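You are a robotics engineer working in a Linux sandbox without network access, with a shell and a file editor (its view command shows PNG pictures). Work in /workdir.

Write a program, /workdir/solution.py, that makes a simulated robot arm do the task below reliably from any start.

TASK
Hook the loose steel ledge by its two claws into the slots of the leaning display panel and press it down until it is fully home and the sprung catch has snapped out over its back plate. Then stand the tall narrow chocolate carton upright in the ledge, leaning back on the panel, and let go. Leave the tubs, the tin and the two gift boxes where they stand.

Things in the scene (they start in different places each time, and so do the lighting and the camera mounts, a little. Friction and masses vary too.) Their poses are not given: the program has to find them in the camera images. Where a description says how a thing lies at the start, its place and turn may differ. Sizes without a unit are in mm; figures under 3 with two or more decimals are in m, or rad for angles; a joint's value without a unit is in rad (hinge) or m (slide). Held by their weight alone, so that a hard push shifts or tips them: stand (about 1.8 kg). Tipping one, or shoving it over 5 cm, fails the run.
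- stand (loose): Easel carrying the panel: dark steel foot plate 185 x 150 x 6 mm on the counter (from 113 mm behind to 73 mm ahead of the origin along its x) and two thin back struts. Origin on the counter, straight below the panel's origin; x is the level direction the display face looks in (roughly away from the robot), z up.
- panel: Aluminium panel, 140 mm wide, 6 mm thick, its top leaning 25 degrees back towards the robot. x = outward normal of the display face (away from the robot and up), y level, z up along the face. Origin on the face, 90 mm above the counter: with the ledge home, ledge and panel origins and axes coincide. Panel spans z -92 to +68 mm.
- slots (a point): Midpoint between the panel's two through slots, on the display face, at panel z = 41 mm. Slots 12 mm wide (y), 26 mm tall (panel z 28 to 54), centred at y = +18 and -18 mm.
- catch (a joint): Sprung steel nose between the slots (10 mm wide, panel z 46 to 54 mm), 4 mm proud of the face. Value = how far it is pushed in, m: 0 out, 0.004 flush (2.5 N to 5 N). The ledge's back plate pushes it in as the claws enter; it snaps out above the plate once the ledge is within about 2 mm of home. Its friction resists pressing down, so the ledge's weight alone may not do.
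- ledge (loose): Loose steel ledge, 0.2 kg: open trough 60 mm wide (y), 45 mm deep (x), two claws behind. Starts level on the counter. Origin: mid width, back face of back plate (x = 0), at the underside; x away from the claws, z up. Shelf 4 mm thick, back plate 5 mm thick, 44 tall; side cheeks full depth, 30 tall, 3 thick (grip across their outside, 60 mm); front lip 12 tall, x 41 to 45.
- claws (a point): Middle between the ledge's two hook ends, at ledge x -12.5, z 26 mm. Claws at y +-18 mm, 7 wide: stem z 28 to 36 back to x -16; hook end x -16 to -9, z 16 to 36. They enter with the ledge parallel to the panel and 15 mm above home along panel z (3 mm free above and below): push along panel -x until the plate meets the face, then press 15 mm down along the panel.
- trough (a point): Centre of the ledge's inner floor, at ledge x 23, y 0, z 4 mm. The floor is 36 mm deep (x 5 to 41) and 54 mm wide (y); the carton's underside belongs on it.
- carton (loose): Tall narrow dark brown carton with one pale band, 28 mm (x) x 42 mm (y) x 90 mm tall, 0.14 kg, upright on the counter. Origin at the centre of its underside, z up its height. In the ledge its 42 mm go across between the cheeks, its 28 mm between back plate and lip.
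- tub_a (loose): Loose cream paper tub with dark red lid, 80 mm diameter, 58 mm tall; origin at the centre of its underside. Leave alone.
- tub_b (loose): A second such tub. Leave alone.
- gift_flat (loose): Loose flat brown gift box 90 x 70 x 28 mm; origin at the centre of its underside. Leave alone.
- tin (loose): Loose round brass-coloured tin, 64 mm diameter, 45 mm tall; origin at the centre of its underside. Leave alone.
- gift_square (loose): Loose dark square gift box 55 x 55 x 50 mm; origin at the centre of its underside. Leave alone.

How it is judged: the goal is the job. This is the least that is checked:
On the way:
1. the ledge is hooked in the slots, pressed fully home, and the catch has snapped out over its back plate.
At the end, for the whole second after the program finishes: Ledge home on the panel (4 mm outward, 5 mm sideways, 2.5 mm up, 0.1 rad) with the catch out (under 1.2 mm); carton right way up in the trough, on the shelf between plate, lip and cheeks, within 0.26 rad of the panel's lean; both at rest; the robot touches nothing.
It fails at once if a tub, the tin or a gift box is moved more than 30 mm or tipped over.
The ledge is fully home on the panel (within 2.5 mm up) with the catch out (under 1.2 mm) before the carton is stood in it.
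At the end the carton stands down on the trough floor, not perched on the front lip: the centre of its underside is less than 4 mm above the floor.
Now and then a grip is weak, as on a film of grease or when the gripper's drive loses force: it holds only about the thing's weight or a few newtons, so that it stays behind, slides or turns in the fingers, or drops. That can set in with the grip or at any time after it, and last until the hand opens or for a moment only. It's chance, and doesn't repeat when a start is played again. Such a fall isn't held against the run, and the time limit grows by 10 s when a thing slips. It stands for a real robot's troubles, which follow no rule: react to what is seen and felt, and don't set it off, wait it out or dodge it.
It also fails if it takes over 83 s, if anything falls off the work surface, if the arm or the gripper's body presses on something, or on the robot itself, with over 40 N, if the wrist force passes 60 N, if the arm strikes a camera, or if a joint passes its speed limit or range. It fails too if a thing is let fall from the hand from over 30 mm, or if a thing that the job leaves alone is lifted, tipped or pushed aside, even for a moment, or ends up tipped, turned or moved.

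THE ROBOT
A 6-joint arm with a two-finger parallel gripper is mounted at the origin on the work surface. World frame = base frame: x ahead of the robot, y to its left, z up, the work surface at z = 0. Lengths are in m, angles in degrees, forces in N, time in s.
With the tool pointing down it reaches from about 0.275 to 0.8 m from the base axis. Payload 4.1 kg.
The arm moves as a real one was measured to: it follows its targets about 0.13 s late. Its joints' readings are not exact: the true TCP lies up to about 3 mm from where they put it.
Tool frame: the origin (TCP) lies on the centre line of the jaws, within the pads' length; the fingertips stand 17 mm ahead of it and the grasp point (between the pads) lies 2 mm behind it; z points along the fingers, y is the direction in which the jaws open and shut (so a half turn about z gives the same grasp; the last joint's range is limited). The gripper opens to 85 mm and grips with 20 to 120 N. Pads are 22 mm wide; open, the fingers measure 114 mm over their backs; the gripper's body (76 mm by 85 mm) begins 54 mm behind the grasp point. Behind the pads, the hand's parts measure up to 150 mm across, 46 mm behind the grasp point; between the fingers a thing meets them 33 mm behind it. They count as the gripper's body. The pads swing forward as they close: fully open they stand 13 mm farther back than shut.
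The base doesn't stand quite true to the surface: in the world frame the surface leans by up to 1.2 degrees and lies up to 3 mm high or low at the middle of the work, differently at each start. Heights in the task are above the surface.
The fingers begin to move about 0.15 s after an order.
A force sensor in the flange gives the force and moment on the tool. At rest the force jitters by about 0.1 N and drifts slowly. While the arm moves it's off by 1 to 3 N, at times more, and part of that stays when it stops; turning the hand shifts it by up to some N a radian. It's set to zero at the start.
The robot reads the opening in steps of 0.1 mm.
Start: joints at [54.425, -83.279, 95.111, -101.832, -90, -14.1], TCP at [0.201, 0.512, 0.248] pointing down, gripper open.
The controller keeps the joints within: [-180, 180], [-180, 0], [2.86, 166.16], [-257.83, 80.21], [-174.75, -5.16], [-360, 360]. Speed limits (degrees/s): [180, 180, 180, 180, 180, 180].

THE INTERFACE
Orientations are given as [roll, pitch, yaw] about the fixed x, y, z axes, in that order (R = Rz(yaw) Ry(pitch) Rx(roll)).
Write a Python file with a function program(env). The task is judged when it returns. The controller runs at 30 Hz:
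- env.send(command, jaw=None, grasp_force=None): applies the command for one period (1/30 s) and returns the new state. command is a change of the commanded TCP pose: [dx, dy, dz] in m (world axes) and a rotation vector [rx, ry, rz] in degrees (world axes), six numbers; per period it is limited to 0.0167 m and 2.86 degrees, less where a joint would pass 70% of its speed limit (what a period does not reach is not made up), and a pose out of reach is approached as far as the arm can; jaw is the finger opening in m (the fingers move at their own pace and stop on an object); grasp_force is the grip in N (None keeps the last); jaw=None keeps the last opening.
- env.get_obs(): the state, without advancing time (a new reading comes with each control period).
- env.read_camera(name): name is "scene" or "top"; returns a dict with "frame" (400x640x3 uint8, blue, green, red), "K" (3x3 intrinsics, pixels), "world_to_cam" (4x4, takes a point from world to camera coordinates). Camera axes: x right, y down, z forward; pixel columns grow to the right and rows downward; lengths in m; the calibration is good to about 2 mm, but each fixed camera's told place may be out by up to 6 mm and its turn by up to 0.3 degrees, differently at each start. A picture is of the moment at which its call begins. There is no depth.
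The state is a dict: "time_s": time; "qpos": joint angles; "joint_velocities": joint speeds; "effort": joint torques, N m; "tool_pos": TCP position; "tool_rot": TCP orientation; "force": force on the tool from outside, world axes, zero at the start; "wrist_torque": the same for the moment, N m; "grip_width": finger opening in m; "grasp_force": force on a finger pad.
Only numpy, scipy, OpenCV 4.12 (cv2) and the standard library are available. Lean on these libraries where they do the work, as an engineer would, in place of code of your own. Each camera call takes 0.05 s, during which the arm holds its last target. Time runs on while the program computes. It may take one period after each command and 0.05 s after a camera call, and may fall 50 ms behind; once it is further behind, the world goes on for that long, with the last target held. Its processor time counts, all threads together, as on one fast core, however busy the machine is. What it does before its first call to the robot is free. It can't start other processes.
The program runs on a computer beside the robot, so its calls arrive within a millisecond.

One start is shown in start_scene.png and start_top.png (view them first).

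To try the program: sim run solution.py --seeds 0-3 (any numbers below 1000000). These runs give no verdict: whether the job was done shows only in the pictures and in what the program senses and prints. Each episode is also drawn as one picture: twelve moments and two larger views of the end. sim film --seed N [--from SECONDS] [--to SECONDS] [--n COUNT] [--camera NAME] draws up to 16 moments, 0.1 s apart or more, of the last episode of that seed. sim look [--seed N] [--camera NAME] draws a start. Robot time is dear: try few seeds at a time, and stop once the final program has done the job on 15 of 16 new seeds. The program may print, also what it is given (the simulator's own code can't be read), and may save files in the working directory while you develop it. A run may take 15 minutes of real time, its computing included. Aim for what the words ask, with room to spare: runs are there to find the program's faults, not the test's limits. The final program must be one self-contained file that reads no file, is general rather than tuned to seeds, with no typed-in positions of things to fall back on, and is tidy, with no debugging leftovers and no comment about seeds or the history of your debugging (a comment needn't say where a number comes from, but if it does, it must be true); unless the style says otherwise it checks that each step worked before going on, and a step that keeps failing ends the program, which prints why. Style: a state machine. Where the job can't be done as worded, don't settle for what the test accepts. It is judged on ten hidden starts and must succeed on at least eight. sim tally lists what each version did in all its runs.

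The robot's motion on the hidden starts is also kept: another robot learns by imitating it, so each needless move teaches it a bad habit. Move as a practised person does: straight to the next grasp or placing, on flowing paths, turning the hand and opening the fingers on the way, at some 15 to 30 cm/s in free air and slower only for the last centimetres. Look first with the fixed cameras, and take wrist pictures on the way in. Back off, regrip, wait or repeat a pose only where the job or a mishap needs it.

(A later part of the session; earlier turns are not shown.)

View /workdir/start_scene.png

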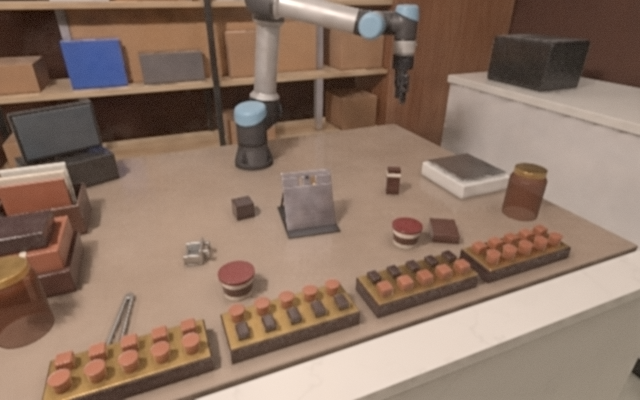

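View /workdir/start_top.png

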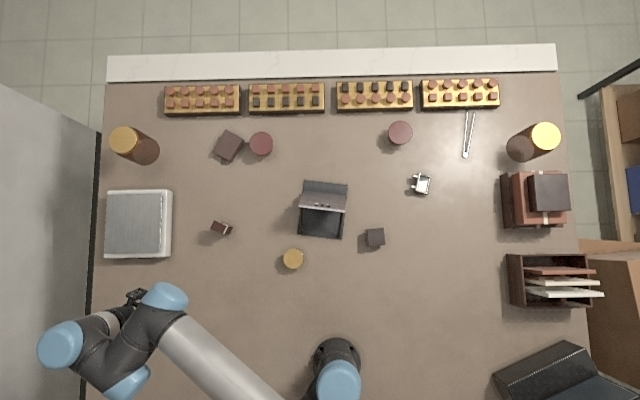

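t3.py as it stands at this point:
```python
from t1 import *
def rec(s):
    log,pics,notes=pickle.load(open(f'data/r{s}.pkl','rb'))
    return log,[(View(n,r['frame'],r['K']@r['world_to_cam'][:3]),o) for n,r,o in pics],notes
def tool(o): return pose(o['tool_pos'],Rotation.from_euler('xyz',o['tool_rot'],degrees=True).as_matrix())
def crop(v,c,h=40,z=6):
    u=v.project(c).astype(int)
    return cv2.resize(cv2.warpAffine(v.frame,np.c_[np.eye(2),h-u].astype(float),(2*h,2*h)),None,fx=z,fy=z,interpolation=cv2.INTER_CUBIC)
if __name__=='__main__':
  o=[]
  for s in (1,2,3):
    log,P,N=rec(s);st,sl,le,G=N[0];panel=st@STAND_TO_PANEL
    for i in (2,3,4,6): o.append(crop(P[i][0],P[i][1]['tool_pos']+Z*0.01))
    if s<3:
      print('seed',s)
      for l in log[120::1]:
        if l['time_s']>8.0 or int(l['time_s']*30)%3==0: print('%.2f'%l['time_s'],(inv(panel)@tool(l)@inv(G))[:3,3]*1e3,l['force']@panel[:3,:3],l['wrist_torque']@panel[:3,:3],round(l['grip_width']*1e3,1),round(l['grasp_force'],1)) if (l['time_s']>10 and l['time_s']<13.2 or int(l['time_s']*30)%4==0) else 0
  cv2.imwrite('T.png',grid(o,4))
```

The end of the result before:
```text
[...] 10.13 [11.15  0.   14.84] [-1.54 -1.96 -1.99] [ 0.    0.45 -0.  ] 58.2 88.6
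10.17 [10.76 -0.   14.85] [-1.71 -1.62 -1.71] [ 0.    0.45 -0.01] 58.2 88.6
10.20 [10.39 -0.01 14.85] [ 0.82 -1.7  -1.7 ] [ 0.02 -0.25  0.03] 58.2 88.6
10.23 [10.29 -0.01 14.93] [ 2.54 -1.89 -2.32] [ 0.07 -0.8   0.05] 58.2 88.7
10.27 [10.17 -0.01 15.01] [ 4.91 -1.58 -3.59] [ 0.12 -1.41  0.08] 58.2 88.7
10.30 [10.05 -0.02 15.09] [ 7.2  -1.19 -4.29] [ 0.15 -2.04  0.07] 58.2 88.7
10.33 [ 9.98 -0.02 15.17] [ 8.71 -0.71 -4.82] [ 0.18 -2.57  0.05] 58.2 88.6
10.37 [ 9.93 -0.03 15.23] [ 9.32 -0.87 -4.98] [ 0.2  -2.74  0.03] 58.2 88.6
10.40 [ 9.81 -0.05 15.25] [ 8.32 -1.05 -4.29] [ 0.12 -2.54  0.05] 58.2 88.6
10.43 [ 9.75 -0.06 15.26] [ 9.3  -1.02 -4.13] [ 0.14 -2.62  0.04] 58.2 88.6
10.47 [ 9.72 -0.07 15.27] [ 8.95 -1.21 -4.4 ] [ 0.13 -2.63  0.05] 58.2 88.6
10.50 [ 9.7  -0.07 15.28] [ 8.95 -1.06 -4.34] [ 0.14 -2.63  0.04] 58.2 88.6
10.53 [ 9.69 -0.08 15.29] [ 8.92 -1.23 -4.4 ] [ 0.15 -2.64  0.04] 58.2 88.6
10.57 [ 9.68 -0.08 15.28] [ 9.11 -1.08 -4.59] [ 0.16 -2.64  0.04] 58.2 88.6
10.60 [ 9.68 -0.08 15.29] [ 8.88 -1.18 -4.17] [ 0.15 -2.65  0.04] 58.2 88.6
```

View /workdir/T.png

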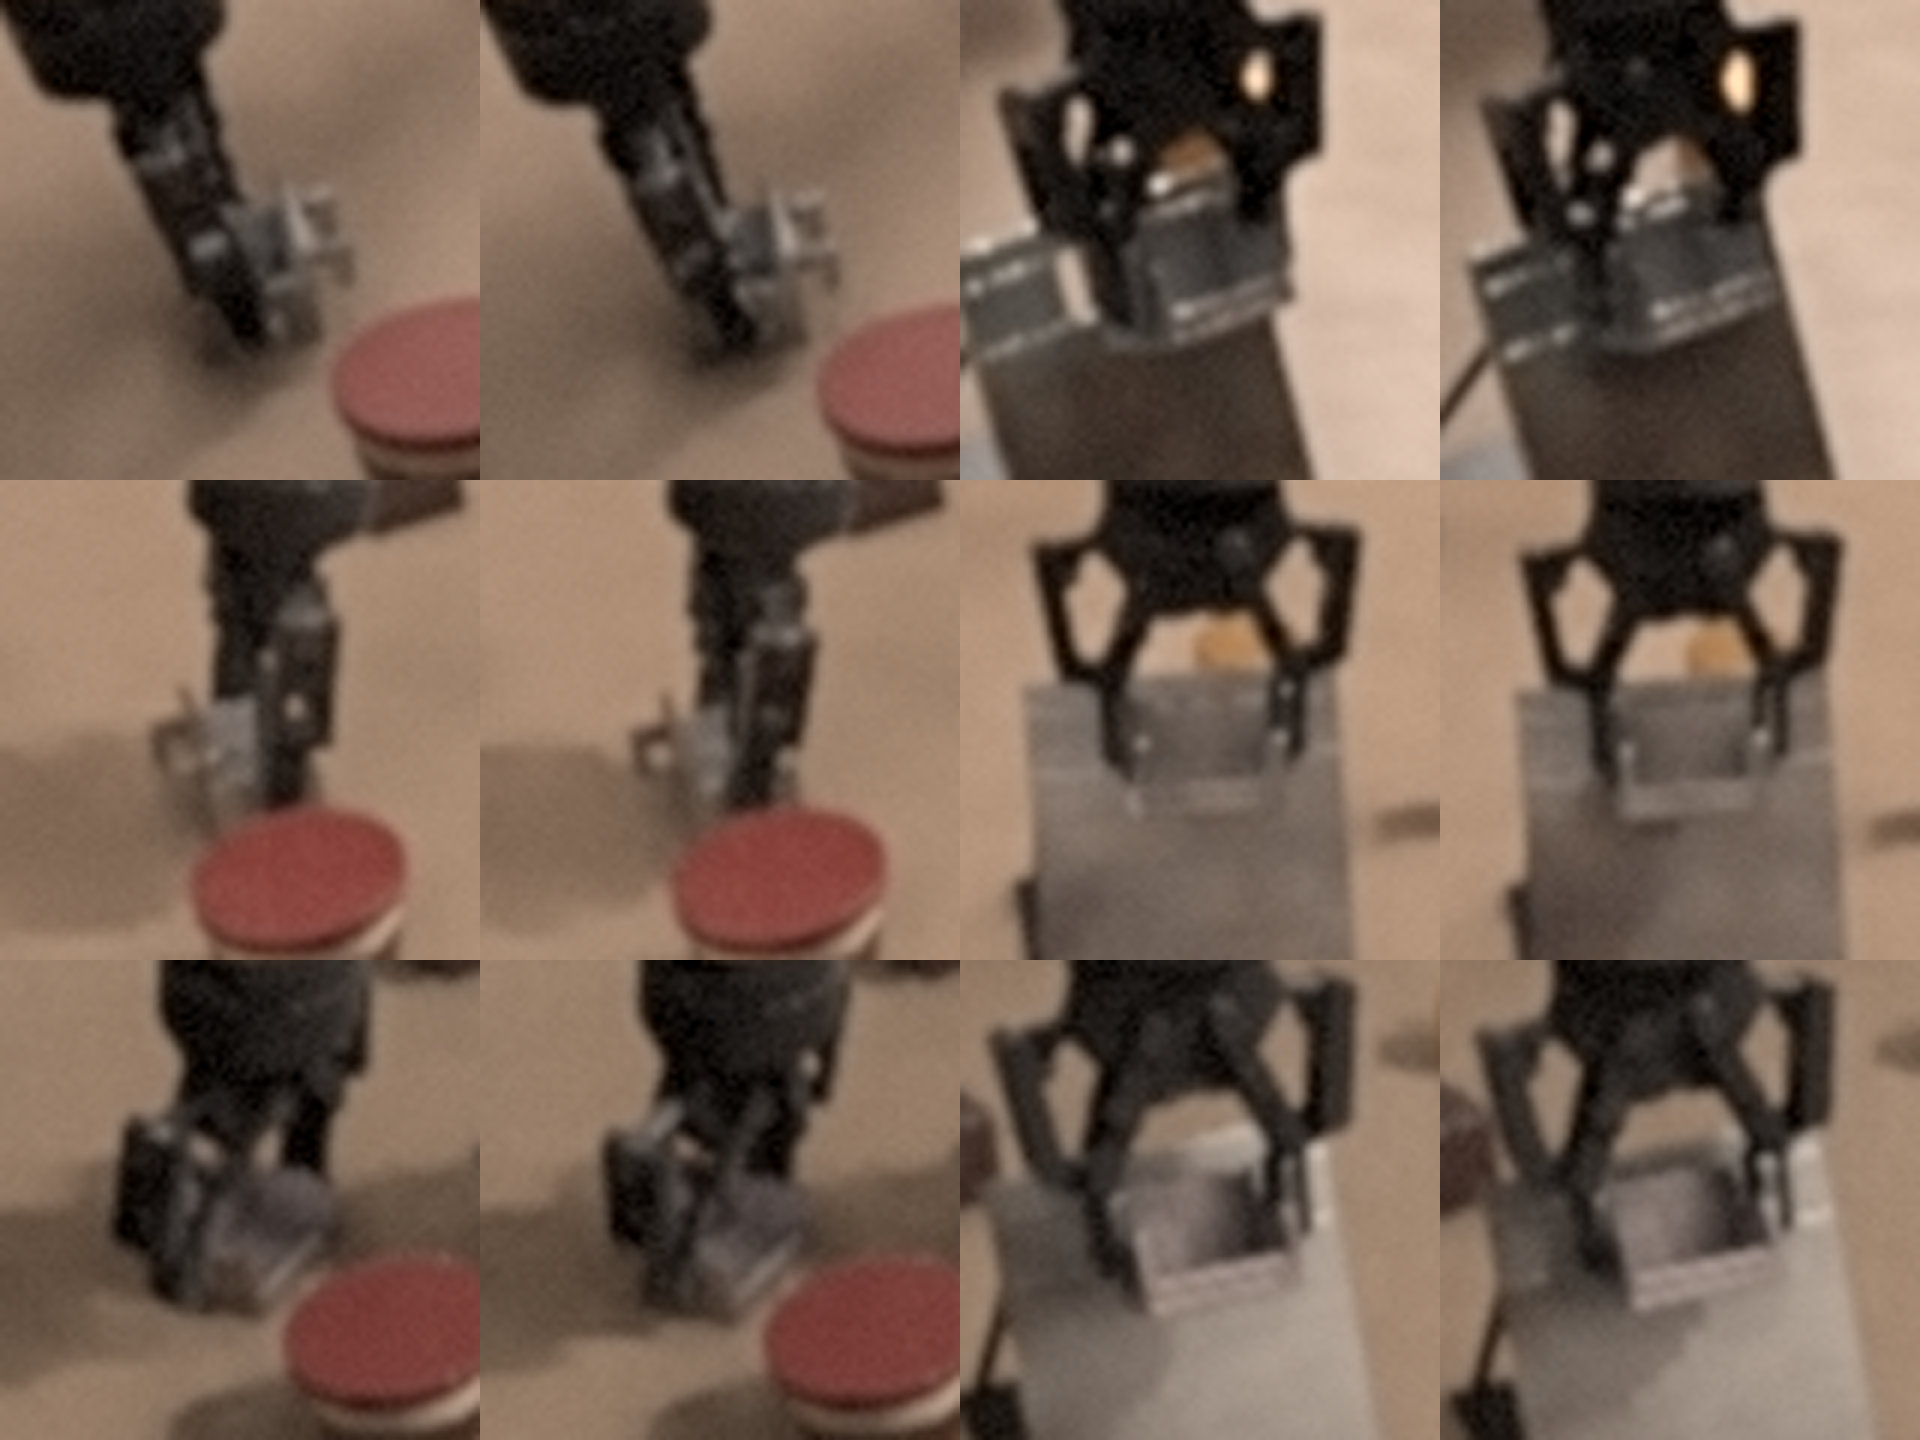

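```bash
cd /workdir; cat >> p0_head.py <<'E'

def hand_shape(opening):
    """The fingers, their links and the palm in the tool frame, at an opening in m."""
    inner = opening / 2 / MM
    swing = np.arcsin((inner - 5.7) / 57.5)
    knuckle = np.array([inner + 7.5, -84.7 + 57.5 * np.cos(swing)])
    crank = np.array([30.6, -90.7]) + 31.7 * np.array([np.cos(0.58 - swing), np.sin(0.58 - swing)])
    heel = knuckle + (18, -6.5)

    def link(a, b, width, thickness, side):
        dy, dz = (np.asarray(b) - a) * (side, 1)
        frame = pose(np.array([0, a[0] * side, a[1]]) * MM, turn(X, np.degrees(np.arctan2(-dy, dz))))
        return box("hand", (-width / 2, width / 2), (-thickness / 2, thickness / 2), (-4, np.hypot(dy, dz) + 4), frame)

    boxes = [box("hand", (-30, 30), (-36, 36), (-100, -72))]
    for s in SIDES:
        boxes += [box("hand", (-11, 11), (inner * s, (inner + 8) * s), (knuckle[1], knuckle[1] + 44.5)),
                  box("hand", (-8, 8), ((inner + 8) * s, (inner + 13) * s), (knuckle[1], knuckle[1] + 30)),
                  link((13.2, -84.7), knuckle, 36, 10, s), link(crank, heel, 24, 9, s),
                  link(knuckle, heel, 16, 11, s), link((30.6, -90.7), crank, 16, 11, s)]
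    return Shape(boxes)


E
cat > t4.py <<'E'
from t3 import *
o=[]
for s in (1,2,3):
    log,P,N=rec(s);st,sl,le,G=N[0];panel=st@STAND_TO_PANEL
    for i in (3,4,6):
        v,ob=P[i];T=tool(ob);H=hand_shape(ob['grip_width']+0.001)
        t=time.process_time()
        # stand placed so that it appears where seen with zero slack
        fl=v.flow(panel[:3,3]);stv=moved(st,np.linalg.pinv(fl)@sl[1])
        oth=[(LEDGE,T@inv(G)),(STAND,stv)]
        T0=moved(T,np.linalg.pinv(fl)@align(v,[(H,T)]))
        h=refine([v],H,T0,np.eye(3)*0.01,np.zeros((0,3)),others=[(LEDGE,T0@inv(G)),(STAND,stv)],slack=[(0,0)])
        L0=h.place@inv(G)
        l=refine([v],LEDGE,L0,L0[:3,:3]@np.diag([4,.2,3])*MM,[L0[:3,1]*1],others=[(H,h.place),(STAND,stv)],slack=[(0,0)])
        print(s,i,'cam',v.project(h.place[:3,3])-v.project(T[:3,3]),sl[1],h.quality,'inhand',(inv(L0)@l.place)[:3,3]*1e3,rotation_between(L0,l.place)@L0[:3,:3],l.quality,'on panel',(inv(stv@STAND_TO_PANEL)@l.place)[:3,3]*1e3,time.process_time()-t)
        o.append(overlay(v,[(H,h.place),(LEDGE,l.place),(STAND,stv)],(0,0),40,7,c=T[:3,3]+Z*0.02))
cv2.imwrite('T.png',grid(o,3))
E
python3 t4.py
```

View /workdir/T.png

```text
1 3 cam [-3.92  4.3 ] [-1.12  1.56] [0.17] inhand [-1.8  -0.    0.87] [-0.   -1.37  0.  ] [0.33] on panel [-182.08 -249.06  -20.94] 0.08974757600000005
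1 4 cam [-1.28  2.42] [-1.12  1.56] [0.34] inhand [-2.46 -0.01  0.36] [ 0.  -1.5 -0. ] [0.27] on panel [28.99 -0.54 13.52] 0.15643873000000003
1 6 cam [-1.31  2.35] [-1.12  1.56] [0.28] inhand [ 1.67  0.01 -0.74] [-0.   3.6 -0. ] [0.38] on panel [ 5.51 -0.63 12.75] 0.162078767
2 3 cam [ 0.04 -1.01] [-0.11 -0.57] [0.21] inhand [-2.42 -0.01 -3.93] [0.   3.29 0.  ] [0.4] on panel [  11.26 -314.77 -105.23] 0.07014293299999996
2 4 cam [-0.22  0.44] [-0.11 -0.57] [0.52] inhand [17.48  0.33 -0.27] [-0.    0.66 -0.  ] [0.39] on panel [49.31 -0.11 12.  ] 0.09744608300000002
2 6 cam [-0.2   0.49] [-0.11 -0.57] [0.53] inhand [-0.87  0.02  1.93] [ 0.    5.27 -0.  ] [0.52] on panel [ 8.87 -0.47 14.49] 0.09608542299999989
3 3 cam [-1.24 -1.89] [0.4  0.19] [0.11] inhand [ 0.59 -0.04 -8.91] [-0.    1.99 -0.  ] [0.39] on panel [-120.47 -197.76  -49.3 ] 0.09083877499999993
3 4 cam [-0.77  1.81] [0.4  0.19] [0.38] inhand [ 0.31 -0.    1.62] [-0.   -2.14  0.  ] [0.45] on panel [31.57 -3.2  13.43] 0.137409667
3 6 cam [-0.69  1.98] [0.4  0.19] [0.35] inhand [1.11 0.01 2.01] [-0.   -1.02 -0.  ] [0.45] on panel [12.87 -3.21 13.7 ] 0.11882600399999999
```

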